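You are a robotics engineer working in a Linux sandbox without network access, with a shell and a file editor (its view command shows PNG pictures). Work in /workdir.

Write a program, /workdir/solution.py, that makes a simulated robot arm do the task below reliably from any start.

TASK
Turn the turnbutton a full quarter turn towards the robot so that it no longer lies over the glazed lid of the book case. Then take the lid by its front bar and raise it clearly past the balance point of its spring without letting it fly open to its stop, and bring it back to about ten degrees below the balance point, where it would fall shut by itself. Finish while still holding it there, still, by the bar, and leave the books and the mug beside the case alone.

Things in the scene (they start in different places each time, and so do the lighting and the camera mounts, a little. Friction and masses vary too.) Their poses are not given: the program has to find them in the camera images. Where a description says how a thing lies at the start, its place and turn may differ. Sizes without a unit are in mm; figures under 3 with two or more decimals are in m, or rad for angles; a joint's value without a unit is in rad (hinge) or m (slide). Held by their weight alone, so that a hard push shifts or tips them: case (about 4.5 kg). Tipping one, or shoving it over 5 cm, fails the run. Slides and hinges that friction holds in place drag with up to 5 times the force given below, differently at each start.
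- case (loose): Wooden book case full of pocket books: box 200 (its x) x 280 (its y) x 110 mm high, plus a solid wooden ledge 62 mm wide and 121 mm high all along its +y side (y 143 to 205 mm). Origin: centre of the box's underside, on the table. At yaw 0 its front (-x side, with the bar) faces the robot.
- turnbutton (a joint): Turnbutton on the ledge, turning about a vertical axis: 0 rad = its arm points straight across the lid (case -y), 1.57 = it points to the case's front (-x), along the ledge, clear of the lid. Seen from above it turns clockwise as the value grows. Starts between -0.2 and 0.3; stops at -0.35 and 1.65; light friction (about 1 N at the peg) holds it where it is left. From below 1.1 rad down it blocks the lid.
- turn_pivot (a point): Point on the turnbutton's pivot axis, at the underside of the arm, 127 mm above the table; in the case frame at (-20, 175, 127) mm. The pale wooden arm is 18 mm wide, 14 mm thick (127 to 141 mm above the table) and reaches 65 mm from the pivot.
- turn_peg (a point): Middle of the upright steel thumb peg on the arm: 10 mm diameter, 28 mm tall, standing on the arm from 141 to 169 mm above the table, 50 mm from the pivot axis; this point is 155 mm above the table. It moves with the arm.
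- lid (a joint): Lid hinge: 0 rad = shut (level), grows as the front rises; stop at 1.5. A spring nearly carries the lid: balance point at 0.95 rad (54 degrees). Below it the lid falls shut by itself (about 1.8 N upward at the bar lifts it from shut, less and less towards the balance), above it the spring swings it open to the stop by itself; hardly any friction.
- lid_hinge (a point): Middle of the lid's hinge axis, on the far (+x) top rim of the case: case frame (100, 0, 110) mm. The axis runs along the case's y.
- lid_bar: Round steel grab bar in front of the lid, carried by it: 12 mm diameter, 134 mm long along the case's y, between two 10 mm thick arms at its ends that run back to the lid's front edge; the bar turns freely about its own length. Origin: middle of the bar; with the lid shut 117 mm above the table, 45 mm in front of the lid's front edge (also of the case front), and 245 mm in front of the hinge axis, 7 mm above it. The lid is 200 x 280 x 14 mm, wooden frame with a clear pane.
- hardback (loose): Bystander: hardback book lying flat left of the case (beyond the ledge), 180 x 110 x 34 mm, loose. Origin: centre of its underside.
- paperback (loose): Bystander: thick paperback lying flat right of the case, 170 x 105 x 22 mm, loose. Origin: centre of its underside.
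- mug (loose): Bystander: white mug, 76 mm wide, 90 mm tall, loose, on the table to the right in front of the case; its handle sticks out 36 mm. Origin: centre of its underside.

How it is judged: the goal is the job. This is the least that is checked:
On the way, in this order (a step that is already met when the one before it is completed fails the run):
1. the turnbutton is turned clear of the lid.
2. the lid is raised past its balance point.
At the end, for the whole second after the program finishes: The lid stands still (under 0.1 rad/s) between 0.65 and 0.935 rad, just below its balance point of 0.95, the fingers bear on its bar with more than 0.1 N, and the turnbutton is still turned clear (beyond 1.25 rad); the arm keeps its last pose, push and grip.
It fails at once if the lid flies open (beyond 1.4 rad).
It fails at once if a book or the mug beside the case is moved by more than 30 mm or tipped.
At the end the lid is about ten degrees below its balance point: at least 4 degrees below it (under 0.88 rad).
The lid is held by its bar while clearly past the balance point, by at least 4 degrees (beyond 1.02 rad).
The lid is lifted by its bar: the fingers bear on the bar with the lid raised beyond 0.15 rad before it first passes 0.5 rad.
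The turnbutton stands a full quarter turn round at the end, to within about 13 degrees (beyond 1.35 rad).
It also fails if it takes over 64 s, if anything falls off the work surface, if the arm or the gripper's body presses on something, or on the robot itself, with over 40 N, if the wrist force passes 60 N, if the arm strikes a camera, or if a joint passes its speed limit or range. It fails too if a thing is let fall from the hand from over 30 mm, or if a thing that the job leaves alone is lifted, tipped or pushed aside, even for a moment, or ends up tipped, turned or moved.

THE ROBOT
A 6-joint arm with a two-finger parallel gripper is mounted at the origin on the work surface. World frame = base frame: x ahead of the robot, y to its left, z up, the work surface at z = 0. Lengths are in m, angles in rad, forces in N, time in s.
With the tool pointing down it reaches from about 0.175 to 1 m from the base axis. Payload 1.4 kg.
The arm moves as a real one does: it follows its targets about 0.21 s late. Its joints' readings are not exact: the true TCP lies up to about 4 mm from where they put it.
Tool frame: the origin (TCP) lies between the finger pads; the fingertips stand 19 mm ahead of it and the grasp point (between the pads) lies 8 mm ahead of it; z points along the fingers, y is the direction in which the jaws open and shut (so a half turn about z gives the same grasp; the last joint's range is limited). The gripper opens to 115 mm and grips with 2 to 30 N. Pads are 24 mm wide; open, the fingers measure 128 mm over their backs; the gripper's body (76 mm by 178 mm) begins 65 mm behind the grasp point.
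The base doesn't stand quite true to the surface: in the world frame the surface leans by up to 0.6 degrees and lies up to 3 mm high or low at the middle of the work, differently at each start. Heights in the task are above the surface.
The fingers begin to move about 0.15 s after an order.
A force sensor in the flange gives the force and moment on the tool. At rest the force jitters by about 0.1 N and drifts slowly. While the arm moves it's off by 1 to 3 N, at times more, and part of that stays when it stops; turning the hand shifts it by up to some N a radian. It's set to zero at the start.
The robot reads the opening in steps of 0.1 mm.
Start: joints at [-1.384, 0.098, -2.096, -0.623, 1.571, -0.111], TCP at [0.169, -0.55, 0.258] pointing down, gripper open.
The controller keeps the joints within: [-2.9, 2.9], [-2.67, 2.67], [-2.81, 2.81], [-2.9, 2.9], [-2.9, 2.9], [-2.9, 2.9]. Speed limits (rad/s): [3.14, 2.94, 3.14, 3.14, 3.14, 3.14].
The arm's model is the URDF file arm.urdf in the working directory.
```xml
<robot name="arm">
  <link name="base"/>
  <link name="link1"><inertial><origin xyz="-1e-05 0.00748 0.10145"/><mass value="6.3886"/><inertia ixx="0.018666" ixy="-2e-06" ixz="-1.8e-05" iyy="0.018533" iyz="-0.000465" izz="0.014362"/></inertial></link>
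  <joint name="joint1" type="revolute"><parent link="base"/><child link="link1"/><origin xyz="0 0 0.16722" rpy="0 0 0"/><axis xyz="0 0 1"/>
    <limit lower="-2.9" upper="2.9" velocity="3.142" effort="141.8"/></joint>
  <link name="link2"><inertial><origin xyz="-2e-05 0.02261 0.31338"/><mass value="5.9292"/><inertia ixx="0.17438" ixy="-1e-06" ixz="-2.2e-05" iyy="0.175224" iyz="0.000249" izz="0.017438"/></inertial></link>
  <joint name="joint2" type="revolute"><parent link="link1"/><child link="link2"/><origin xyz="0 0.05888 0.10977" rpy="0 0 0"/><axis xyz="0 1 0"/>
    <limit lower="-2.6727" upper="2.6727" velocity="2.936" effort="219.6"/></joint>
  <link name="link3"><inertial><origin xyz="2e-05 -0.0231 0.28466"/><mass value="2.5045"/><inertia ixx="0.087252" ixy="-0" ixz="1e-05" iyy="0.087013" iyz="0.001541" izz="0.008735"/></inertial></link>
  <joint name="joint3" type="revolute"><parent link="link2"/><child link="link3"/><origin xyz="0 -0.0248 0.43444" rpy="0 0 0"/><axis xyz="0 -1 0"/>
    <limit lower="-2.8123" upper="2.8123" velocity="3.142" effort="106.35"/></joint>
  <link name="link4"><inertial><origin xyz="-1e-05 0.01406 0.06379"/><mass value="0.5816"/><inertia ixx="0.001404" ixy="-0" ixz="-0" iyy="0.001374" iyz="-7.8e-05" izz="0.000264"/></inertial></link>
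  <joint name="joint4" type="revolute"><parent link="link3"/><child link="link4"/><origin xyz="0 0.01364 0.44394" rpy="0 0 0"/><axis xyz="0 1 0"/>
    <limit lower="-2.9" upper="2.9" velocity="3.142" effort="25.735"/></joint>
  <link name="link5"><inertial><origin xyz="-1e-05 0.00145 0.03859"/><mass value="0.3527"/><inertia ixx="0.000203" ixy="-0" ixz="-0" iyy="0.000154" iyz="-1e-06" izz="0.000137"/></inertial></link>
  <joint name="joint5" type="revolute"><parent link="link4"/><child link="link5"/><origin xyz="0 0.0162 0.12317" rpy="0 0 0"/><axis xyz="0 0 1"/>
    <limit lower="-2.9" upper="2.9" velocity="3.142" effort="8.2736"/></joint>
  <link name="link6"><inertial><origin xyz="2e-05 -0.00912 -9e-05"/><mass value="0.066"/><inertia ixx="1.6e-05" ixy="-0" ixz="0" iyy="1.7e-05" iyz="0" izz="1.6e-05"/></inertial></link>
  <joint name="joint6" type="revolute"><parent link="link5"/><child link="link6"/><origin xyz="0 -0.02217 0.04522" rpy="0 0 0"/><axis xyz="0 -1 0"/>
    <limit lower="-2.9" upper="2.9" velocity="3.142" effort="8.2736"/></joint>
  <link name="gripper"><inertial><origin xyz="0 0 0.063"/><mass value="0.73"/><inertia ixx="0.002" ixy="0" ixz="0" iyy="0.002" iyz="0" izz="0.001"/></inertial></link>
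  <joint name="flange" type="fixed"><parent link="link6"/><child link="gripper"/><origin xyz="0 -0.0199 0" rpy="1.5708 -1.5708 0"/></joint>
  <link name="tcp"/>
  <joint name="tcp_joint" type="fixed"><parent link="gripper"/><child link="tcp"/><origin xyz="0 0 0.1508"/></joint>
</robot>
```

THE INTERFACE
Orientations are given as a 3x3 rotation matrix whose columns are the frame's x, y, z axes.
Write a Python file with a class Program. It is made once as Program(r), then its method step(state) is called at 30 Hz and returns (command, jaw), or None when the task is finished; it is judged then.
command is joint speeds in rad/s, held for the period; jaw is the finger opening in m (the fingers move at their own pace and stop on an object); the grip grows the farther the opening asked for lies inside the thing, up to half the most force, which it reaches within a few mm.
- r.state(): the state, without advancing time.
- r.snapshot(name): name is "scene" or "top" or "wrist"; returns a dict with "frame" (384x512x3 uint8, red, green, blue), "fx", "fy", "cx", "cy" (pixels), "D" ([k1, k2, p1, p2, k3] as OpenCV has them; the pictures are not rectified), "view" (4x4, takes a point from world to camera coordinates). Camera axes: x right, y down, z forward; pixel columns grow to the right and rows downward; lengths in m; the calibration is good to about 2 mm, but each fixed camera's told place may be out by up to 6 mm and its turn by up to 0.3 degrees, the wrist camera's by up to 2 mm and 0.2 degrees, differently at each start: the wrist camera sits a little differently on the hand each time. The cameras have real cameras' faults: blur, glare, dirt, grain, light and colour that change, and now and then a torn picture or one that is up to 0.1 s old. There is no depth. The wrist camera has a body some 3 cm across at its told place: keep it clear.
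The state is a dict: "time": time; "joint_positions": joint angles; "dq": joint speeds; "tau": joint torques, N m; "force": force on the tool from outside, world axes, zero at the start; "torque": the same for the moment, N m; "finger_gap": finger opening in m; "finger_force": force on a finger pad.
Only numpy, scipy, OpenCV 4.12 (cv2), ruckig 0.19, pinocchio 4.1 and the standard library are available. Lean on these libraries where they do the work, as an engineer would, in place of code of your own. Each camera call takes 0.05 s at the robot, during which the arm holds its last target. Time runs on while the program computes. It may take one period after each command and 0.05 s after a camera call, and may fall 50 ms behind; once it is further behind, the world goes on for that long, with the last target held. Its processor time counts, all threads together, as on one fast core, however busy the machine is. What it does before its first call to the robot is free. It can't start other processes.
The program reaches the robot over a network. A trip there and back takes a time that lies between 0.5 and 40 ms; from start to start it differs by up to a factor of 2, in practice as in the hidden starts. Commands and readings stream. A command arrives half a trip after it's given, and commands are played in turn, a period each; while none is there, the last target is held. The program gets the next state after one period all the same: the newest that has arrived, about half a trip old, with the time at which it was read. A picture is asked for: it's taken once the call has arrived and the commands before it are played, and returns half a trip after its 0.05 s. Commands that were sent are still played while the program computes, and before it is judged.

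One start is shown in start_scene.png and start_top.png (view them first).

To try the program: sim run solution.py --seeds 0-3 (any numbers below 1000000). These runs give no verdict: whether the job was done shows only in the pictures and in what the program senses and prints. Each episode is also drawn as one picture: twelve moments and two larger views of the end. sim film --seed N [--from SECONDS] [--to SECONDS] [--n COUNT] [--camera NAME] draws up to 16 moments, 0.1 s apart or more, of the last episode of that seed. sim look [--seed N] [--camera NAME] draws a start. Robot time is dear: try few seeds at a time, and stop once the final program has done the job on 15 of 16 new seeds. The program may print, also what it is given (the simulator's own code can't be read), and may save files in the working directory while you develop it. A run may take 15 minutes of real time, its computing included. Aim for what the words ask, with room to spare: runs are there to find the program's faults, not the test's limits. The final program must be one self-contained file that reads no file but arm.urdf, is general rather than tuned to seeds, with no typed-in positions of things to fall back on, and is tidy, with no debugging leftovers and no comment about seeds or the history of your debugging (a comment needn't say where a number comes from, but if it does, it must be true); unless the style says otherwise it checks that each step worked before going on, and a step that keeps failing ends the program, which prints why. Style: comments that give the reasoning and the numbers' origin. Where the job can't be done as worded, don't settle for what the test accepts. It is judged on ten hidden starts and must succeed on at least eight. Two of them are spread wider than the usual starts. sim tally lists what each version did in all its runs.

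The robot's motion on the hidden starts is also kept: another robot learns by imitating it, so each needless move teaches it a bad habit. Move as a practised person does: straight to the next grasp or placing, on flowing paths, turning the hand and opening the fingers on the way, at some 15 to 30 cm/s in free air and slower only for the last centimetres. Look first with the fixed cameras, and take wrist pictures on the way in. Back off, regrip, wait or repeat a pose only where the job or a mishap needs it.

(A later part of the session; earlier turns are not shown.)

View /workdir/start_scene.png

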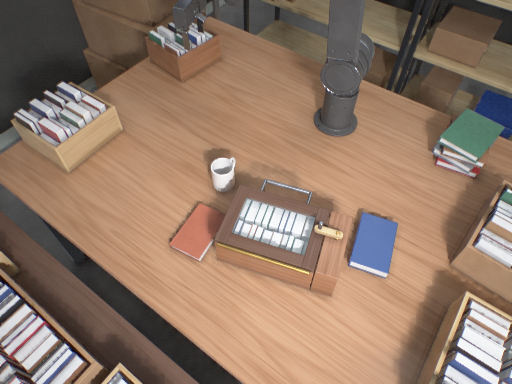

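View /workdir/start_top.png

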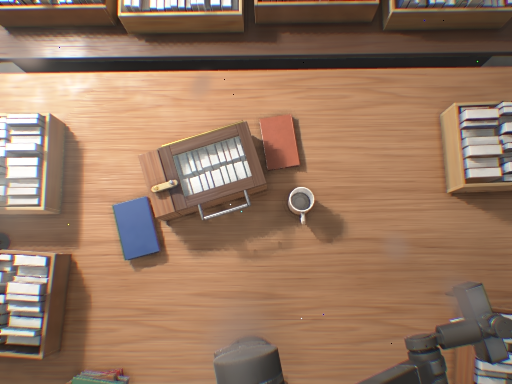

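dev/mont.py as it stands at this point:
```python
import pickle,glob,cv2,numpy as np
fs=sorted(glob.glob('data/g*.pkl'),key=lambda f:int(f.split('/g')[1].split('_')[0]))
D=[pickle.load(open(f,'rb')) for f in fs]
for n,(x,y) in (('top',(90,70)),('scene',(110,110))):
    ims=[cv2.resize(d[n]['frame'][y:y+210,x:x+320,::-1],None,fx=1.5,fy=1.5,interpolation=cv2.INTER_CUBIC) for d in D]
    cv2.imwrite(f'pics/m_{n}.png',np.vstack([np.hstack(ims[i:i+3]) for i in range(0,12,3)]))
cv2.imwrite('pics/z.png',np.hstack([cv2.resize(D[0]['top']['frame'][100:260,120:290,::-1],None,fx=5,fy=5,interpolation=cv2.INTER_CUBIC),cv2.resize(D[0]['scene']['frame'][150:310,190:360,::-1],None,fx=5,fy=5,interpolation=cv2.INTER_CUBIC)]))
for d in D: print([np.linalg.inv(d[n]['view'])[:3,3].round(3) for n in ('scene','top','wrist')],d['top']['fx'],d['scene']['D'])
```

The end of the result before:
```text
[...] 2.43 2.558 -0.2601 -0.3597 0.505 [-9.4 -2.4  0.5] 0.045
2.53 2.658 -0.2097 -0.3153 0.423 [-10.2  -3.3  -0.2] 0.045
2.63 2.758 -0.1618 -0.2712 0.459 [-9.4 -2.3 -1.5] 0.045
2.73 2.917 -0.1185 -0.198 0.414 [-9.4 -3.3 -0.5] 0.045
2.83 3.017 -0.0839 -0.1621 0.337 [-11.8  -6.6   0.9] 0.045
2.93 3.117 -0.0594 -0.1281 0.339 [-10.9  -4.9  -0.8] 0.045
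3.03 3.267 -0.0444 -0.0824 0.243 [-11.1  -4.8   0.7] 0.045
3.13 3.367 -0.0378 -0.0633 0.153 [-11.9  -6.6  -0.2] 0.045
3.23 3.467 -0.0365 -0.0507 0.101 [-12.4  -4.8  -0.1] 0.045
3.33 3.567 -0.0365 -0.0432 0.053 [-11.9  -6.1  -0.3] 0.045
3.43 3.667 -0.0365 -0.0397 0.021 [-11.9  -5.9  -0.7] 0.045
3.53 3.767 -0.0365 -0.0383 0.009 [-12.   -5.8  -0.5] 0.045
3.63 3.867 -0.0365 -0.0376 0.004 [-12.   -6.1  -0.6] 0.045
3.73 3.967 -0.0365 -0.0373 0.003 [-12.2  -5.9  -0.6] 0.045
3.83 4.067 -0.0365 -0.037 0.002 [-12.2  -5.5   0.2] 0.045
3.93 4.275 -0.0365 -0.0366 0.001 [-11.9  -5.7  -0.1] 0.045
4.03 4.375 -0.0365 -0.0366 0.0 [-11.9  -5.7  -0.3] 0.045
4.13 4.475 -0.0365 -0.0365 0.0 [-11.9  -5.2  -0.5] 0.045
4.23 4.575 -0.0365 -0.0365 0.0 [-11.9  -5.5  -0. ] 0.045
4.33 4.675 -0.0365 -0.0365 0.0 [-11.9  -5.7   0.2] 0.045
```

```bash
cd /workdir; cat > dev/an2.py <<'E'
import pickle,numpy as np
np.set_printoptions(precision=2,suppress=True,linewidth=190)
D=[pickle.load(open(f'data/p{i}.pkl','rb')) for i in range(4)]
for i in range(0,284,8):
    print(i,*[ '| %5.2f %5.2f '%(d['log'][i][1][3],d['log'][i][3]['joint_positions'][5])+' '.join('%5.1f'%v for v in np.mean([l[3]['force'] for l in d['log'][i:i+4]],0)) for d in D])
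E
python3 dev/an2.py
```

```text
0 | -1.27 -0.11   0.1   0.1   0.0 | -1.27 -0.11  -0.1   0.0  -0.0 | -1.27 -0.11  -0.2   0.1   0.1 | -1.27 -0.11  -0.0  -0.0   0.0
8 | -1.25 -0.11  -0.7  -0.7  -0.0 | -1.24 -0.11  -0.6  -1.1  -0.1 | -1.25 -0.11  -0.2  -0.8  -0.1 | -1.25 -0.11   0.1  -0.1   0.2
16 | -1.16 -0.12  -2.3  -0.4   0.0 | -1.10 -0.14  -0.7  -0.6   0.4 | -1.18 -0.11  -0.3  -0.8  -0.7 | -1.15 -0.13  -0.3  -1.4  -0.1
24 | -1.03 -0.14  -2.5  -0.7  -0.9 | -0.90 -0.22   0.5   0.4  -0.0 | -1.08 -0.11   0.3  -1.0   0.4 | -1.01 -0.17  -1.4   0.2   0.4
32 | -0.90 -0.15  -3.6   0.1  -0.3 | -0.70 -0.30  -0.2   1.3  -0.8 | -0.97 -0.09   0.4   0.3  -0.2 | -0.86 -0.21  -1.9  -0.7   0.5
40 | -0.76 -0.14  -4.7  -0.3  -0.5 | -0.51 -0.36   0.2   2.8  -1.1 | -0.87 -0.06   1.2  -1.2  -0.3 | -0.72 -0.22  -1.1  -2.1  -0.1
48 | -0.63 -0.12  -6.1  -0.1  -0.5 | -0.31 -0.41  -0.8   1.8  -0.1 | -0.76 -0.01   1.0  -0.1   0.8 | -0.58 -0.21  -2.5  -2.5   0.3
56 | -0.50 -0.09  -7.2  -1.6  -0.3 | -0.11 -0.43  -0.4   3.1  -0.2 | -0.66  0.04   1.6  -0.3   0.2 | -0.44 -0.18  -1.9  -3.0   1.1
64 | -0.37 -0.06  -8.3  -1.6   0.3 |  0.09 -0.46  -1.8   4.5  -0.1 | -0.55  0.10   1.6  -0.8   0.2 | -0.30 -0.13  -3.3  -3.4   0.0
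72 | -0.24 -0.03  -9.9  -3.1  -0.1 |  0.28 -0.48  -1.9   4.2   0.1 | -0.45  0.15   1.8  -0.3   1.1 | -0.15 -0.08  -2.2  -4.1   0.3
80 | -0.11 -0.02 -10.4  -3.9   0.1 |  0.48 -0.52  -3.3   5.4   0.2 | -0.35  0.18   2.9  -0.1   0.6 | -0.01 -0.03  -1.8  -4.6   0.2
88 | -0.02 -0.02 -11.3  -5.1  -0.4 |  0.62 -0.57  -4.1   5.3  -0.3 | -0.26  0.20   2.1   0.1   0.1 |  0.13 -0.01  -2.8  -6.3   0.8
96 | -0.00 -0.03 -11.8  -5.2  -0.5 |  0.66 -0.61  -4.8   5.1  -0.7 | -0.24  0.20   2.9   0.2   1.0 |  0.25 -0.01  -4.1  -5.7  -0.0
104 |  0.00 -0.04 -11.9  -5.9  -0.5 |  0.66 -0.62  -4.7   4.4  -0.7 | -0.24  0.20   2.8   0.7  -0.1 |  0.30 -0.03  -2.2  -6.1  -0.5
112 |  0.00 -0.04 -12.4  -5.6  -0.2 |  0.66 -0.62  -4.5   5.1  -0.7 | -0.24  0.20   2.7   0.5   0.4 |  0.30 -0.03  -2.3  -6.0   0.4
120 |  0.00 -0.04 -11.9  -5.5  -0.3 |  0.66 -0.62  -4.8   5.5  -0.8 | -0.24  0.20   2.8   0.5   0.5 |  0.30 -0.03  -2.7  -6.1   0.0
128 |  0.00 -0.04 -11.7  -5.9   0.5 |  0.66 -0.62  -4.5   4.8   0.1 | -0.24  0.20   2.6   0.9   0.8 |  0.30 -0.03  -2.4  -6.1   0.4
136 |  0.00 -0.04 -11.7  -5.7  -0.1 |  0.66 -0.62  -4.7   5.1  -0.3 | -0.24  0.20   2.8   0.2   0.5 |  0.30 -0.03  -2.9  -5.4   0.5
144 |  0.00 -0.04 -11.9  -5.8   0.4 |  0.66 -0.62  -4.7   5.4   0.1 | -0.24  0.20   2.8   0.8   0.5 |  0.30 -0.03  -1.9  -5.5   0.2
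152 |  0.00 -0.04 -12.1  -5.8   0.2 |  0.66 -0.62  -4.6   5.3   0.1 | -0.24  0.20   2.5   0.7   0.6 |  0.30 -0.03  -2.0  -6.0  -0.0
160 | -0.04 -0.03 -11.4  -5.7   0.4 |  0.63 -0.62  -4.7   5.3  -0.2 | -0.26  0.20   3.0   0.3   0.8 |  0.30 -0.03  -2.2  -6.3   0.4
168 | -0.27  0.05 -10.8  -4.3  -0.1 |  0.42 -0.56  -3.4   5.0  -0.6 | -0.45  0.25   2.5   0.5   0.8 |  0.29 -0.03  -2.1  -6.0   0.3
176 | -0.54  0.29  -9.5  -2.7  -0.3 |  0.15 -0.34  -3.0   5.2  -1.1 | -0.71  0.47   2.1  -0.5  -0.4 |  0.12  0.00  -1.9  -5.3   0.1
184 | -0.81  0.57  -6.2  -1.3  -0.1 | -0.11 -0.08  -1.5   5.4  -0.9 | -0.98  0.74   1.8   0.1  -0.3 | -0.14  0.20  -1.8  -4.6   0.0
192 | -1.07  0.85  -4.2  -0.2   0.4 | -0.38  0.20  -0.9   3.8  -0.3 | -1.25  1.02   1.8  -0.9   0.7 | -0.41  0.47  -1.9  -2.9  -0.8
200 | -1.34  1.13  -1.3   0.4  -0.3 | -0.65  0.47   0.0   2.9  -0.7 | -1.51  1.31  -0.1  -0.3   0.4 | -0.67  0.75  -2.6  -2.5   0.2
208 | -1.55  1.41   1.4  -0.2  -0.3 | -0.87  0.74  -0.3   2.0  -0.5 | -1.76  1.59  -1.4  -0.1  -0.2 | -0.94  1.03  -1.0  -1.9   0.3
216 | -1.57  1.58   2.9  -0.7  -0.6 | -0.91  0.92   0.5   1.6  -0.3 | -1.81  1.81  -1.0   0.1   0.5 | -1.19  1.32  -0.4  -0.8  -0.2
224 | -1.57  1.62   3.4  -1.1  -0.4 | -0.91  0.97   0.5   1.4  -0.7 | -1.81  1.87  -1.4   0.2  -0.0 | -1.27  1.55   1.0  -0.0  -0.1
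232 | -1.57  1.62   3.3  -1.0  -0.2 | -0.91  0.97   0.1   1.1  -0.7 | -1.81  1.87  -1.0  -0.1  -0.0 | -1.27  1.62   0.4  -0.3   0.0
240 | -1.57  1.62   3.1  -0.7  -0.5 | -0.91  0.97  -0.5   2.1  -0.3 | -1.81  1.87  -1.1   0.5  -0.1 | -1.27  1.63   0.8  -0.2  -0.1
248 | -1.57  1.57   2.9  -0.5  -0.6 | -0.91  0.92   0.5   2.2  -0.4 | -1.81  1.85  -1.0   0.5   1.0 | -1.27  1.63   0.9   0.0   0.2
256 | -1.57  1.48   2.9  -0.8   0.2 | -0.91  0.82  -0.7   1.8  -0.8 | -1.81  1.78  -1.4   0.2   0.4 | -1.27  1.60  -0.2   0.8   0.8
264 | -1.57  1.38   2.9  -0.4   0.5 | -0.91  0.72  -0.2   1.6  -1.2 | -1.81  1.69  -1.4   1.7   0.1 | -1.27  1.52   0.4   1.0  -0.1
272 | -1.57  1.28   3.1  -1.2  -0.3 | -0.91  0.63  -0.2   1.7  -0.1 | -1.81  1.60  -1.4   0.7   0.3 | -1.27  1.41   0.6  -0.1   0.8
280 | -1.57  1.26   3.0  -0.8   0.1 | -0.91  0.61   0.0   1.9  -0.5 | -1.81  1.57  -2.0   0.8   0.6 | -1.27  1.30   0.1  -0.1   0.2
```

```bash
cd /workdir; cat > solution.py <<'E'
"""Turn a book case's turnbutton clear, raise the lid past its balance point and hold it just below.

The fixed cameras find the case; a wrist picture just before each grasp refines it.  The hand
points down throughout.  It pinches the peg with the jaws along the turnbutton's arm and turns with
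it, which leaves the jaws square to the lid's bar.  The bar spins freely in its arms, so the hand
need not tilt with the lid.  On both arcs the hand gives way along the radius, so that a small
error in the axis's place does not load the loose case.

A hand pose is (x, y, z, heading) of the TCP; a case pose is (x, y, z, yaw) of the case's origin.
"""
import cv2
import numpy as np
import pinocchio as pin
from ruckig import InputParameter, Ruckig, Trajectory
from scipy.optimize import least_squares

DT = 1 / 30
LAG = 0.21                      # the arm follows its targets this late

# The case in its own frame, from the task's description.
LID_HALF = (0.100, 0.140)
LID_TOP = 0.124
LEDGE_Y = (0.143, 0.205)
LEDGE_TOP = 0.121
PIVOT = np.array([-0.020, 0.175, 0.0])
ARM_TOP, ARM_HALF_WIDTH = 0.141, 0.009
PEG_ORBIT, PEG_TOP, PEG_DIAMETER = 0.050, 0.169, 0.010
HINGE = np.array([0.100, 0.0, 0.110])
BAR_AHEAD, BAR_ABOVE = 0.245, 0.007
BAR_HALF_LENGTH, BAR_DIAMETER = 0.067, 0.012
BALANCE = 0.95
PANE_HALF = (0.064, 0.104)      # measured in wrist pictures: the lid's frame is 36 mm wide

# What the job asks for.
BUTTON_GOAL = 1.58              # a quarter turn; the stop at 1.65 is 3.5 mm further on at the peg
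BUTTON_ENOUGH = 1.45            # leaves 0.1 rad for measuring error above the required 1.35
LID_PEAK = BALANCE + np.radians(11)
LID_HOLD = BALANCE - np.radians(10)

# The hand.  The fingertips stand 19 mm and the pads' middle 8 mm beyond the TCP.
PEG_GRASP_Z = ARM_TOP + 0.008 + 0.019     # tips 8 mm above the arm, 20 mm of peg between the pads
PEG_LOOK_Z = PEG_TOP + 0.040 + 0.019      # tips 40 mm above the peg: arm and pane are both in view
PEG_CLEAR_Z = PEG_TOP + 0.020 + 0.019
BAR_GRASP_UP = 0.005            # bar 3 mm behind the pads' middle, since its load pulls it tipwards
BAR_LOOK_UP = 0.060             # tips 35 mm above the bar
JAW_OPEN = 0.040                # 14 mm to spare each side; the inner finger clears the lid by 18 mm
SQUEEZE = 0.003                 # how far inside the thing the jaws are asked to go

FREE_SPEED, NEAR_SPEED, PEG_SPEED, LID_SPEED = 0.28, 0.10, 0.07, 0.16
ACCELERATION, JERK = 0.6, 3.0
TURN_LENGTH = 0.15              # m of travel that a radian of heading counts as when timing a move

GIVE_GAIN = 0.0005              # m/s per N of radial force
GIVE_DEADBAND = 1.5             # N: about the force sensor's error in motion
GIVE_LIMIT = 0.010
JAM_FORCE = 25.0                # N: five times the stiffest turnbutton's drag
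TRIES = 3


class Failure(Exception):
    """A step that cannot be completed; the message says why."""


def rot_z(angle):
    c, s = np.cos(angle), np.sin(angle)
    return np.array([[c, -s, 0.0], [s, c, 0.0], [0.0, 0.0, 1.0]])


def to_world(case, points):
    return np.asarray(points) @ rot_z(case[3]).T + case[:3]


def button_direction(angle):
    """Unit vector along the turnbutton's arm, in the case frame."""
    return np.array([-np.sin(angle), -np.cos(angle), 0.0])


def bar_from_hinge(angle):
    """The bar's middle seen from the hinge, in the case frame, with the lid open by `angle`."""
    c, s = np.cos(angle), np.sin(angle)
    return np.array([BAR_ABOVE * s - BAR_AHEAD * c, 0.0, BAR_ABOVE * c + BAR_AHEAD * s])


def hand_at_peg(case, angle, height):
    point = PIVOT + PEG_ORBIT * button_direction(angle) + [0, 0, height]
    return np.r_[to_world(case, point), case[3] - angle]


def hand_at_bar(case, angle, up=BAR_GRASP_UP):
    point = HINGE + bar_from_hinge(angle) + [0, 0, up]
    return np.r_[to_world(case, point), case[3] - np.pi / 2]


# ---------------------------------------------------------------------------------------- vision

class Picture:
    """A calibrated picture in log colour, where contrast hardly depends on the light's strength."""

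    def __init__(self, shot):
        # The median removes dead pixels; the offset keeps grain in the shadows from dominating.
        self.image = np.log(cv2.medianBlur(shot["frame"], 3).astype(np.float32) + 20)
        self.matrix = np.array([[shot["fx"], 0, shot["cx"]], [0, shot["fy"], shot["cy"]], [0, 0, 1]])
        self.distortion = np.asarray(shot["D"], float)
        self.view = np.asarray(shot["view"], float)

    def project(self, points):
        local = points.reshape(-1, 3) @ self.view[:3, :3].T + self.view[:3, 3]
        pixels, _ = cv2.projectPoints(local, np.zeros(3), np.zeros(3), self.matrix, self.distortion)
        return pixels.reshape(*points.shape[:-1], 2)

    def contains(self, pixels):
        height, width = self.image.shape[:2]
        return np.all((pixels > 2) & (pixels < [width - 3, height - 3]), axis=-1)

    def sample(self, pixels):
        grid = pixels.reshape(len(pixels), -1, 2).astype(np.float32)
        colours = cv2.remap(self.image, grid, None, cv2.INTER_LINEAR, borderMode=cv2.BORDER_REPLICATE)
        return colours.reshape(*pixels.shape[:-1], 3)


# Weights on log (red, green, blue) that tell the materials apart.
BRIGHT = np.array([0.4, 0.4, 0.2])
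GREY = np.array([-1.0, 0.0, 1.0])         # steel and paper against wood
PANE = np.array([-0.5, 0.5, 1.0])         # brighter and greyer than the lid's dark frame


def search_case(pictures):
    """Rough case pose and its match score: a dark frame round a bright pane, at the lid's height."""
    cell, size = 0.005, 220
    centre = np.array([0.6, 0.0, LID_TOP])            # of the searched square, which spans the arm's reach
    rows, cols = (round(2 * half / cell) for half in LID_HALF)
    border = round((LID_HALF[0] - PANE_HALF[0]) / cell)
    template = np.zeros((rows, cols), np.float32)
    template[border:-border, border:-border] = 1
    blues = [cv2.GaussianBlur(picture.image[..., 2], (0, 0), 0.7) for picture in pictures]
    best_score, best_case = -np.inf, None
    for yaw in np.arange(-1.2, 1.21, 0.06):           # the front faces the robot, more or less
        turn = rot_z(yaw)
        corner = centre - turn @ [size * cell / 2, size * cell / 2, 0]
        grid_to_world = np.vstack([np.c_[turn[:, 1] * cell, turn[:, 0] * cell, corner], [0, 0, 1]])
        scores = 0
        for picture, blue in zip(pictures, blues):
            plan = cv2.warpPerspective(blue, picture.matrix @ picture.view[:3] @ grid_to_world, (size, size),
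                                       flags=cv2.INTER_LINEAR | cv2.WARP_INVERSE_MAP,
                                       borderMode=cv2.BORDER_REPLICATE)
            scores = scores + cv2.matchTemplate(plan, template, cv2.TM_CCOEFF_NORMED) / len(pictures)
        _, score, _, (col, row) = cv2.minMaxLoc(scores)
        if score > best_score:
            x, y, _ = corner + turn @ [(row + (rows - 1) / 2) * cell, (col + (cols - 1) / 2) * cell, 0]
            best_score, best_case = score, np.array([x, y, 0.0, yaw])
    return best_case, best_score


def edge_pieces(edges):
    """Cut (start, end, colour weights) edges into 20 mm pieces; the weighted colour rises to the left."""
    middles, halves, weights = [], [], []
    for start, end, weight in edges:
        start, end = np.array(start), np.array(end)
        count = max(1, round(np.linalg.norm(end - start) / 0.020))
        for i in range(count):
            middles.append(start + (end - start) * (i + 0.5) / count)
            halves.append((end - start) * 0.4 / count)
            weights.append(weight)
    return np.array(middles), np.array(halves), np.array(weights)


def outline(half_x, half_y, z, weight, centre_x=0.0):
    """A rectangle's edges, anticlockwise, so that its inside lies to their left."""
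    corners = [(centre_x + sx * half_x, sy * half_y, z) for sx, sy in ((1, -1), (1, 1), (-1, 1), (-1, -1))]
    return [(corners[i], corners[(i + 1) % 4], weight) for i in range(4)]


PANE_OUTLINE = outline(*PANE_HALF, LID_TOP, PANE)
BAR_SIDES = outline(BAR_DIAMETER / 2, BAR_HALF_LENGTH, HINGE[2] + BAR_ABOVE, GREY, HINGE[0] - BAR_AHEAD)[::2]
PANE_EDGES = edge_pieces(PANE_OUTLINE)
ALL_EDGES = edge_pieces(PANE_OUTLINE + BAR_SIDES + outline(*LID_HALF, LID_TOP, -BRIGHT))


def find_edges(picture, case, pieces, reach):
    """For each piece in view: its middle, the pixel where its edge is seen, and the image normal."""
    middles, halves, weights = pieces
    lefts = np.cross([0, 0, 1], halves)
    lefts *= reach / np.linalg.norm(lefts, axis=1, keepdims=True)
    centre, along, across = picture.project(to_world(case, [middles, middles + halves, middles + lefts]))
    along, across = along - centre, across - centre
    offsets = np.linspace(-1, 1, 61)
    pixels = (centre[:, None, None] + offsets[:, None, None] * across[:, None, None]
              + np.linspace(-1, 1, 9)[:, None] * along[:, None, None])
    profiles = np.einsum("nosc,nc->no", picture.sample(pixels), weights).astype(np.float32)
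    # Smoothing by about a pixel turns the interpolation's flat steps into one peak.
    sigma = 30 / np.median(np.linalg.norm(across, axis=1))
    profiles = cv2.GaussianBlur(profiles, (0, 1), sigma, borderType=cv2.BORDER_REPLICATE)
    peaks = np.gradient(profiles, axis=1).argmax(axis=1)
    seen = centre + offsets[peaks, None] * across
    normals = along[:, ::-1] * [1, -1] / np.linalg.norm(along, axis=1, keepdims=True)
    use = picture.contains(centre) & picture.contains(seen)
    return middles[use], seen[use], normals[use]


def fit_case(picture, guess, height_doubt):
    """Fit the case's edges to one picture.  Returns the pose and the share of pane edges that agree.

    The pane's edges are unmistakable, so they pull the pose in from afar; the others join in
    close up.  The height comes from the picture's scale, within `height_doubt` of the guess's.
    """
    doubt = np.array([0.02, 0.02, height_doubt, 0.1])
    case = guess
    for pieces, reach, scale in ((PANE_EDGES, 0.020, 2.0), (PANE_EDGES, 0.008, 1.0), (ALL_EDGES, 0.004, 0.7)):
        points, seen, normals = find_edges(picture, case, pieces, reach)
        if len(points) < 8:
            return guess, 0.0

        def residuals(pose):
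            misses = np.sum((picture.project(to_world(pose, points)) - seen) * normals, axis=1)
            return np.r_[misses, (pose - guess) / doubt]

        case = least_squares(residuals, case, loss="cauchy", f_scale=scale, x_scale=doubt,
                             ftol=1e-3, max_nfev=12).x
    points, seen, normals = find_edges(picture, case, PANE_EDGES, 0.008)
    misses = np.sum((picture.project(to_world(case, points)) - seen) * normals, axis=1)
    return case, np.mean(np.abs(misses) < 2.0) if len(points) >= 8 else 0.0


def find_button(picture, case):
    """The turnbutton's angle and its match score: a pale arm, with the peg's grey top above it."""
    angles = np.arange(-0.40, 1.75, 0.015)
    along = np.array([button_direction(angle) for angle in angles])
    across = np.cross([0, 0, 1], along)

    def colours(radii, sides, z):
        points = PIVOT + [0, 0, z] + along[:, None] * radii[:, None] + across[:, None] * sides[:, None]
        return picture.sample(picture.project(to_world(case, points)))

    def strips(*sides):
        radii, offsets = np.meshgrid(np.linspace(0.015, 0.058, 9), sides)
        return colours(radii.ravel(), offsets.ravel(), ARM_TOP).mean(axis=1)

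    def ring(radius):
        around = np.linspace(0, 2 * np.pi, 12, endpoint=False)
        return colours(PEG_ORBIT + radius * np.cos(around), radius * np.sin(around), PEG_TOP).mean(axis=1)

    inside, outside = ARM_HALF_WIDTH - 0.002, ARM_HALF_WIDTH + 0.002
    arm = (strips(-inside, 0, inside) - strips(-outside, outside)) @ BRIGHT
    peg = ((ring(0.15 * PEG_DIAMETER) + ring(0.38 * PEG_DIAMETER)) / 2 - ring(0.65 * PEG_DIAMETER)) @ GREY
    scores = arm + peg
    return angles[scores.argmax()], scores.max()


# ---------------------------------------------------------------------------------------- motion

class Stroke:
    """A jerk-limited, rest-to-rest displacement of the hand along `shape(0..1)`.

    Strokes add up, so one that begins before the last has ended rounds the corner between them.
    """

    def __init__(self, start, shape, speed):
        self.start, self.shape, self.origin = start, shape, shape(0.0)
        steps = np.diff([shape(s) for s in np.linspace(0, 1, 17)], axis=0)
        self.length = max(np.linalg.norm(steps[:, :3], axis=1).sum(),
                          TURN_LENGTH * abs(steps[:, 3].sum()), 1e-6)
        limits = InputParameter(1)
        limits.target_position = [self.length]
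        limits.max_velocity, limits.max_acceleration, limits.max_jerk = [speed], [ACCELERATION], [JERK]
        self.profile = Trajectory(1)
        Ruckig(1).calculate(limits, self.profile)
        self.end = start + self.profile.duration

    def displacement(self, time):
        travelled = self.profile.at_time(np.clip(time, self.start, self.end) - self.start)[0][0]
        return self.shape(travelled / self.length) - self.origin


class Arm:
    """Turns strokes into joint speeds.  Its clock counts the commands sent."""

    def __init__(self):
        self.model = pin.buildModelFromUrdf("arm.urdf")
        self.data = self.model.createData()
        self.tcp = self.model.getFrameId("tcp")
        self.time = 0.0
        self.strokes = []

    def begin(self, joints):
        self.joints = np.array(joints, float)
        self.base = self.pose(self.joints)

    def pose(self, joints):
        pin.framesForwardKinematics(self.model, self.data, np.asarray(joints, float))
        frame = self.data.oMf[self.tcp]
        # Headings are reckoned about -90 degrees, the middle of the range the job uses.
        heading = np.arctan2(frame.rotation[0, 0], -frame.rotation[1, 0]) - np.pi / 2
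        return np.r_[frame.translation, heading]

    def target(self, time=np.inf):
        """Where the hand is told to be at `time`; by default, once all strokes have ended."""
        return self.base + sum(stroke.displacement(time) for stroke in self.strokes)

    def follow(self, shape, speed):
        """Start a stroke now; returns the time at which it ends."""
        self.strokes.append(Stroke(self.time, shape, speed))
        return self.strokes[-1].end

    def move_to(self, goal, speed):
        shift = goal - self.target()
        return self.follow(lambda s: s * shift, speed)

    def halt(self):
        self.base, self.strokes = self.target(self.time), []

    def advance(self):
        """The joint speeds for the next period."""
        self.time += DT
        pose = self.target(self.time)
        goal = pin.SE3(rot_z(pose[3]) @ np.diag([1.0, -1.0, -1.0]), pose[:3])
        joints = self.joints.copy()
        for _ in range(3):
            jacobian = pin.computeFrameJacobian(self.model, self.data, joints, self.tcp)
            pin.framesForwardKinematics(self.model, self.data, joints)
            joints += np.linalg.solve(jacobian, pin.log6(self.data.oMf[self.tcp].actInv(goal)).vector)
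        if np.any(np.abs(joints) > self.model.upperPositionLimit - 0.02):
            raise Failure("the path leaves the joints' range")
        speeds = (joints - self.joints) / DT
        speeds /= max(1.0, np.max(np.abs(speeds) / (0.8 * self.model.velocityLimit)))
        self.joints += speeds * DT
        return speeds


class ForceSensor:
    """Contact force.  The raw reading carries an offset that turns with the hand (over 10 N was
    seen), so that offset is fitted while the hand is free and the rest is zeroed before a grasp."""

    def __init__(self):
        self.free = []
        self.turning, self.fixed = np.zeros(3), np.zeros(3)

    def note_free(self, heading, force):
        self.free.append((heading, np.array(force)))

    def zero(self):
        design = np.vstack([np.c_[rot_z(heading)[:2, :2], np.eye(2)] for heading, _ in self.free])
        readings = np.concatenate([force[:2] for _, force in self.free])
        self.turning = np.r_[np.linalg.lstsq(design, readings, rcond=1e-2)[0][:2], 0.0]
        self.fixed = np.mean([force - rot_z(heading) @ self.turning for heading, force in self.free[-6:]], axis=0)

    def contact(self, heading, force):
        return force - rot_z(heading) @ self.turning - self.fixed


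# --------------------------------------------------------------------------------------- the job

class Program:
    def __init__(self, r):
        cv2.setNumThreads(1)
        self.robot = r
        self.arm = Arm()
        self.sensor = ForceSensor()
        self.job = self.run()

    def step(self, state):
        self.state = state
        self.hand = self.arm.pose(state["joint_positions"])
        try:
            return next(self.job, None)
        except Failure as failure:
            print(f"Stopped: {failure}.")
            return None

    def run(self):
        self.arm.begin(self.state["joint_positions"])
        self.jaw = JAW_OPEN
        self.survey()
        yield from self.turn_button()
        yield from self.take_bar()
        yield from self.swing_lid()

    # Moving and gripping.

    def force(self):
        return self.sensor.contact(self.hand[3], self.state["force"])

    def travel(self, until):
        """Run the strokes with the hand in free air."""
        while self.arm.time < until:
            self.sensor.note_free(self.hand[3], self.state["force"])
            yield self.arm.advance(), self.jaw

    def descend(self, goal):
        """Lower the open fingers round a thing; False if they land on something instead."""
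        self.sensor.zero()
        end = self.arm.move_to(goal, NEAR_SPEED)
        while self.arm.time < end:
            if self.force()[2] > 8.0:                 # well above the sensor's error in motion
                self.arm.halt()
                return False
            yield from self.travel(self.arm.time + DT / 2)
        return True

    def hold_on(self, until, radial):
        """Run the strokes with a thing in hand, giving way along the unit vector `radial()`."""
        while self.arm.time < until:
            force, direction = self.force(), radial()
            if np.linalg.norm(force) > JAM_FORCE:
                self.arm.halt()
                raise Failure(f"the hand met {np.linalg.norm(force):.0f} N of resistance")
            load = force @ direction
            give = GIVE_GAIN * DT * np.sign(load) * max(abs(load) - GIVE_DEADBAND, 0.0) * direction
            if np.linalg.norm(self.given + give) < GIVE_LIMIT:
                self.given += give
                self.arm.base[:3] += give
            yield self.arm.advance(), self.jaw

    def holds(self, diameter):
        return abs(self.state["finger_gap"] - diameter) < 0.003 and self.state["finger_force"] > 1.0

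    def grip(self, diameter, radial):
        """Close the jaws; True once they bear on something of this diameter."""
        self.jaw = diameter - SQUEEZE
        self.given = np.zeros(3)
        yield from self.travel(self.arm.time + 0.2)   # the fingers are not there yet, the arm settles
        self.sensor.zero()
        deadline, firm = self.arm.time + 1.0, 0
        while firm < 3 and self.arm.time < deadline:
            yield from self.hold_on(self.arm.time + DT / 2, radial)
            firm = firm + 1 if self.holds(diameter) else 0
        return firm >= 3

    def release(self):
        self.jaw = JAW_OPEN
        deadline = self.arm.time + 1.0
        while self.state["finger_gap"] < JAW_OPEN - 0.012:
            if self.arm.time > deadline:
                raise Failure("the fingers do not open")
            yield self.arm.advance(), self.jaw

    # Looking.

    def survey(self):
        """Find the case and the turnbutton's angle with the fixed cameras."""
        for _ in range(TRIES):
            pictures = [Picture(self.robot.snapshot(name)) for name in ("top", "scene")]
            rough, score = search_case(pictures)
            if score > 0.55:                          # the case scores about 0.8 to 0.9
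                fits = [fit_case(picture, rough, 0.001)[0] for picture in pictures]
                self.case = np.mean(fits, axis=0)
                self.button, _ = find_button(pictures[0], fits[0])
                return
        raise Failure("the fixed cameras do not show the case")

    def look(self):
        """Refine the case's pose from the wrist; returns the picture."""
        for _ in range(2 * TRIES):
            picture = Picture(self.robot.snapshot("wrist"))
            case, agreement = fit_case(picture, self.case, 0.010)
            if agreement > 0.6:
                self.case = case
                return picture
            yield from self.travel(self.arm.time + 0.1)
        raise Failure("the wrist camera does not show the lid")

    def look_at_button(self):
        for _ in range(TRIES):
            picture = yield from self.look()
            angle, score = find_button(picture, self.case)
            if score > 0.15:
                self.button = angle
                return
        raise Failure("the wrist camera does not show the turnbutton")

    # The steps.

    def turn_button(self):
        def radial():
            return rot_z(self.hand[3])[:, 1]          # the jaws' direction lies along the arm

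        for _ in range(TRIES):
            end = self.arm.move_to(hand_at_peg(self.case, self.button, PEG_LOOK_Z), FREE_SPEED)
            yield from self.travel(end)
            yield from self.look_at_button()
            case, start = self.case, self.button
            if ((yield from self.descend(hand_at_peg(case, start, PEG_GRASP_Z)))
                    and (yield from self.grip(PEG_DIAMETER, radial))):
                end = self.arm.follow(
                    lambda s, case=case, start=start: hand_at_peg(case, start + s * (BUTTON_GOAL - start), 0.0),
                    2 * PEG_SPEED * 1.5)
                yield from self.hold_on(end + 0.1, radial)
            yield from self.release()
            yield from self.look_at_button()
            clear = self.arm.target()
            clear[2] = self.case[2] + PEG_CLEAR_Z
            end = self.arm.move_to(clear, FREE_SPEED)
            yield from self.travel(end - 0.25)
            if self.button > BUTTON_ENOUGH:
                return
        raise Failure(f"the turnbutton stays at {self.button:.2f} rad")

    def lid_angle(self):
        """The lid's angle, from where the hand holding its bar is."""
        x, _, z = rot_z(-self.case[3]) @ (self.hand[:3] - self.case[:3]) - HINGE - [0, 0, BAR_GRASP_UP]
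        return np.arctan2(z, -x) - np.arctan2(BAR_ABOVE, BAR_AHEAD)

    def lid_radial(self):
        direction = rot_z(self.case[3]) @ bar_from_hinge(self.lid_angle())
        return direction / np.linalg.norm(direction)

    def take_bar(self):
        for _ in range(TRIES):
            end = self.arm.move_to(hand_at_bar(self.case, 0.0, BAR_LOOK_UP), FREE_SPEED)
            yield from self.travel(end)
            yield from self.look()
            if ((yield from self.descend(hand_at_bar(self.case, 0.0)))
                    and (yield from self.grip(BAR_DIAMETER, self.lid_radial))):
                return
            yield from self.release()
        raise Failure("the fingers do not find the bar")

    def swing_lid(self):
        def arc(start, stop):
            return self.arm.follow(lambda s: hand_at_bar(self.case, start + s * (stop - start)), LID_SPEED)

        yield from self.hold_on(arc(0.0, LID_PEAK), self.lid_radial)
        yield from self.hold_on(arc(LID_PEAK, LID_HOLD) + 2 * LAG, self.lid_radial)
        print(f"Holding the lid at {self.lid_angle():.2f} rad; turnbutton at {self.button:.2f} rad.")
E
cat > dev/vis.py <<'E'
import pickle,glob,time,sys,cv2,numpy as np
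sys.path.insert(0,'.')
from solution import *
cv2.setNumThreads(1)
np.set_printoptions(precision=1,suppress=True,linewidth=150)
U=np.array([1000,1000,1000,1000])
fs=sorted(glob.glob('data/g*.pkl'),key=lambda f:int(f.split('/g')[1].split('_')[0]))
for f in fs:
    d=pickle.load(open(f,'rb'));t=time.time();P=[Picture(d[n]) for n in('top','scene')]
    r,s=search_case(P);F=[fit_case(p,r,.001) for p in P];B=[find_button(p,x[0]) for p,x in zip(P,F)]
    print(r*U,'%.2f'%s,*[(x[0]-r)*U for x in F],*['%.2f'%x[1] for x in F],*['%.2f(%.2f)'%b for b in B],'%.3f'%(time.time()-t))
for i in range(4):
    d=pickle.load(open(f'data/p{i}.pkl','rb'));P=[Picture(x) for x in d['fixed']]
    r,s=search_case(P);c=np.mean([fit_case(p,r,.001)[0] for p in P],0);print(c*U)
    for sh in d['shots']:
        t=time.time();p=Picture(sh);x,a=fit_case(p,c,.01);b=find_button(p,x)
        print('  %8s'%sh['tag'],(x-c)*U,'%.2f'%a,'%.2f(%.2f)'%b,'%.3f'%(time.time()-t))
E
python3 dev/vis.py
```

```text
[607.5 -82.5   0.    0. ] 0.88 [ 2.3 -0.3  0.4  1.5] [-0.7  4.9 14.4  6.1] 1.00 1.00 0.22(0.22) 0.26(0.49) 0.141
[621.7 -49.4   0.  180. ] 0.84 [-2.6  2.4  0.2 27.2] [11.7 -1.7  0.4 22.8] 1.00 1.00 -0.17(0.56) -0.31(0.27) 0.115
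[596.3 -62.8   0.   60. ] 0.88 [ 0.7 -4.4  0.2  1.4] [-1.6  4.6  0.3 10.7] 1.00 1.00 0.28(0.71) 0.31(0.54) 0.117
[568.2  -7.2   0.  300. ] 0.88 [ -2.5  -0.8   0.4 -14.9] [ 2.9  7.6  0.3 -8. ] 1.00 1.00 -0.04(0.72) -0.02(0.29) 0.125
[ 575.4  -48.     0.  -240. ] 0.90 [ -2.   -0.9   0.3 -26.1] [  9.7   8.   15.8 -19.3] 1.00 1.00 0.28(0.67) 0.29(0.56) 0.119
[564.   90.9   0.  300. ] 0.90 [ -1.9  -2.    0.2 -27.7] [ 10.3   2.2  13.5 -15. ] 1.00 1.00 -0.04(0.48) 0.04(0.29) 0.126
[643.5 -14.9   0.   60. ] 0.87 [-3.7  1.4  0.3  7.6] [ 4.1  1.6  0.6 10.5] 1.00 1.00 -0.16(0.62) -0.14(0.34) 0.122
[ 570.5  -46.8    0.  -240. ] 0.89 [ 1.4 -3.8  0.5 21.2] [ 6.9  7.4 12.5 20. ] 1.00 1.00 0.28(0.80) 0.31(0.62) 0.128
[ 565.2  -70.3    0.  -300. ] 0.88 [-3.6 -1.2  0.4 11.1] [13.9  9.1 12.7 14.5] 1.00 1.00 -0.07(0.79) -0.01(0.41) 0.112
[624.6  -3.1   0.  660. ] 0.93 [ 1.4 -0.8  0.2  3.5] [ 4.4 10.5 12.1  9.8] 1.00 1.00 -0.07(0.48) -0.01(0.23) 0.124
[ 605.6  -29.7    0.  -240. ] 0.89 [-4.7 -0.9  0.3 10.6] [ 8.8 11.  14.4 15.1] 1.00 1.00 -0.11(0.52) -0.08(0.48) 0.116
[ 602.2  -85.5    0.  -240. ] 0.80 [ -6.    1.3   0.4 -33.1] [  4.4   2.    0.5 -31.5] 1.00 1.00 0.13(0.28) 0.16(0.53) 0.116
[608.6 -80.2   7.8   4.1]
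      move [ -7.7 -13.1  -0.9  -5.2] 0.64 0.43(0.28) 0.019
      move [-4.9 -6.1  0.6  0.8] 0.52 0.20(0.77) 0.018
      move [-1.1 -3.9  3.7  8.9] 0.83 0.20(0.76) 0.018
     still [-3.  -7.  -2.7  4.4] 1.00 0.25(0.92) 0.017
     still [-3.  -7.  -2.6  4.4] 1.00 0.25(0.91) 0.016
      down [-3.  -7.1 -2.3  4.5] 1.00 0.25(0.88) 0.016
       low [-2.9 -7.3 -3.   4.8] 0.95 0.23(0.92) 0.016
       end [-4.9 -5.1 -4.9 -3.3] 1.00 0.23(1.09) 0.015
   barmove [-5.6  2.  -9.4 -4.6] 0.72 0.16(0.13) 0.017
       bar [-5.5 -6.8 -5.   0.7] 0.94 0.71(0.12) 0.015
[627.4   1.6   6.  666.4]
      move [0. 0. 0. 0.] 0.00 0.02(0.11) 0.006
      move [-15.1 -11.6  -5.7  -8.7] 0.75 -0.29(0.39) 0.021
      move [-4.  -6.8 10.  18.1] 0.63 -0.16(0.42) 0.021
     still [-5.9 -8.7 -4.4 -0.1] 0.91 -0.04(0.73) 0.017
     still [-5.8 -8.7 -4.5  0.2] 0.91 -0.04(0.73) 0.017
      down [-5.8 -8.7 -5.5 -0.4] 0.95 -0.01(0.71) 0.016
       low [-5.7 -8.9 -6.8 -0.1] 0.95 -0.01(0.62) 0.018
       end [ -9.6 -10.2  -8.2  -3.9] 1.00 -0.07(0.96) 0.017
   barmove [-12.8  -7.2 -10.1  -4.2] 0.76 0.35(0.14) 0.019
       bar [  2.5 -31.7   2.6   2.3] 0.80 0.67(0.13) 0.021
[ 601.6  -84.3    0.6 -272.4]
      move [ -2.9  -8.   -4.7 -11.9] 0.76 0.26(0.22) 0.019
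      move [  1.7  -0.    0.7 -12.2] 0.82 0.13(0.92) 0.018
      move [ 3.6 -1.7  2.7  1.3] 0.74 0.11(1.01) 0.021
     still [ 2.  -2.6 -1.6 -3.8] 1.00 0.16(1.15) 0.019
     still [ 2.  -2.7 -1.7 -4.2] 1.00 0.16(1.14) 0.016
      down [ 1.8 -2.5 -1.7 -3.8] 1.00 0.14(1.05) 0.018
       low [ 1.9 -2.6 -2.2 -5.2] 1.00 0.16(1.14) 0.018
       end [ 1.7  0.8 -5.  -6.5] 1.00 0.14(1.08) 0.019
   barmove [ 2.2  5.8 -8.4 -6.7] 0.72 0.59(0.17) 0.018
       bar [ 0.7 -1.1 -5.  -2.7] 0.94 0.91(0.24) 0.017
[568.4  91.2   7.5 278. ]
      move [ -7.  -10.9  -5.2 -19.4] 0.85 0.59(0.21) 0.023
      move [ -8.5  -1.3  -5.1 -20.6] 0.80 -0.01(0.63) 0.018
      move [-1.  -0.5  1.1  9.2] 0.79 -0.04(0.71) 0.018
     still [-2.5 -2.8 -7.  -4.3] 0.96 0.02(0.90) 0.018
     still [-2.5 -2.8 -6.9 -3.3] 0.96 0.02(0.89) 0.018
      down [-2.5 -2.7 -9.7 -4. ] 0.95 0.04(0.94) 0.017
       low [-2.3 -3.  -7.8 -1.4] 0.95 0.04(0.98) 0.017
       end [-7.  -4.6 -7.9 -6.7] 1.00 -0.04(1.41) 0.019
   barmove [ -7.5  -4.5 -10.8 -12.6] 0.80 0.07(0.13) 0.020
       bar [-6.3 -6.2 -9.2 -8.8] 0.89 0.80(0.21) 0.020
```

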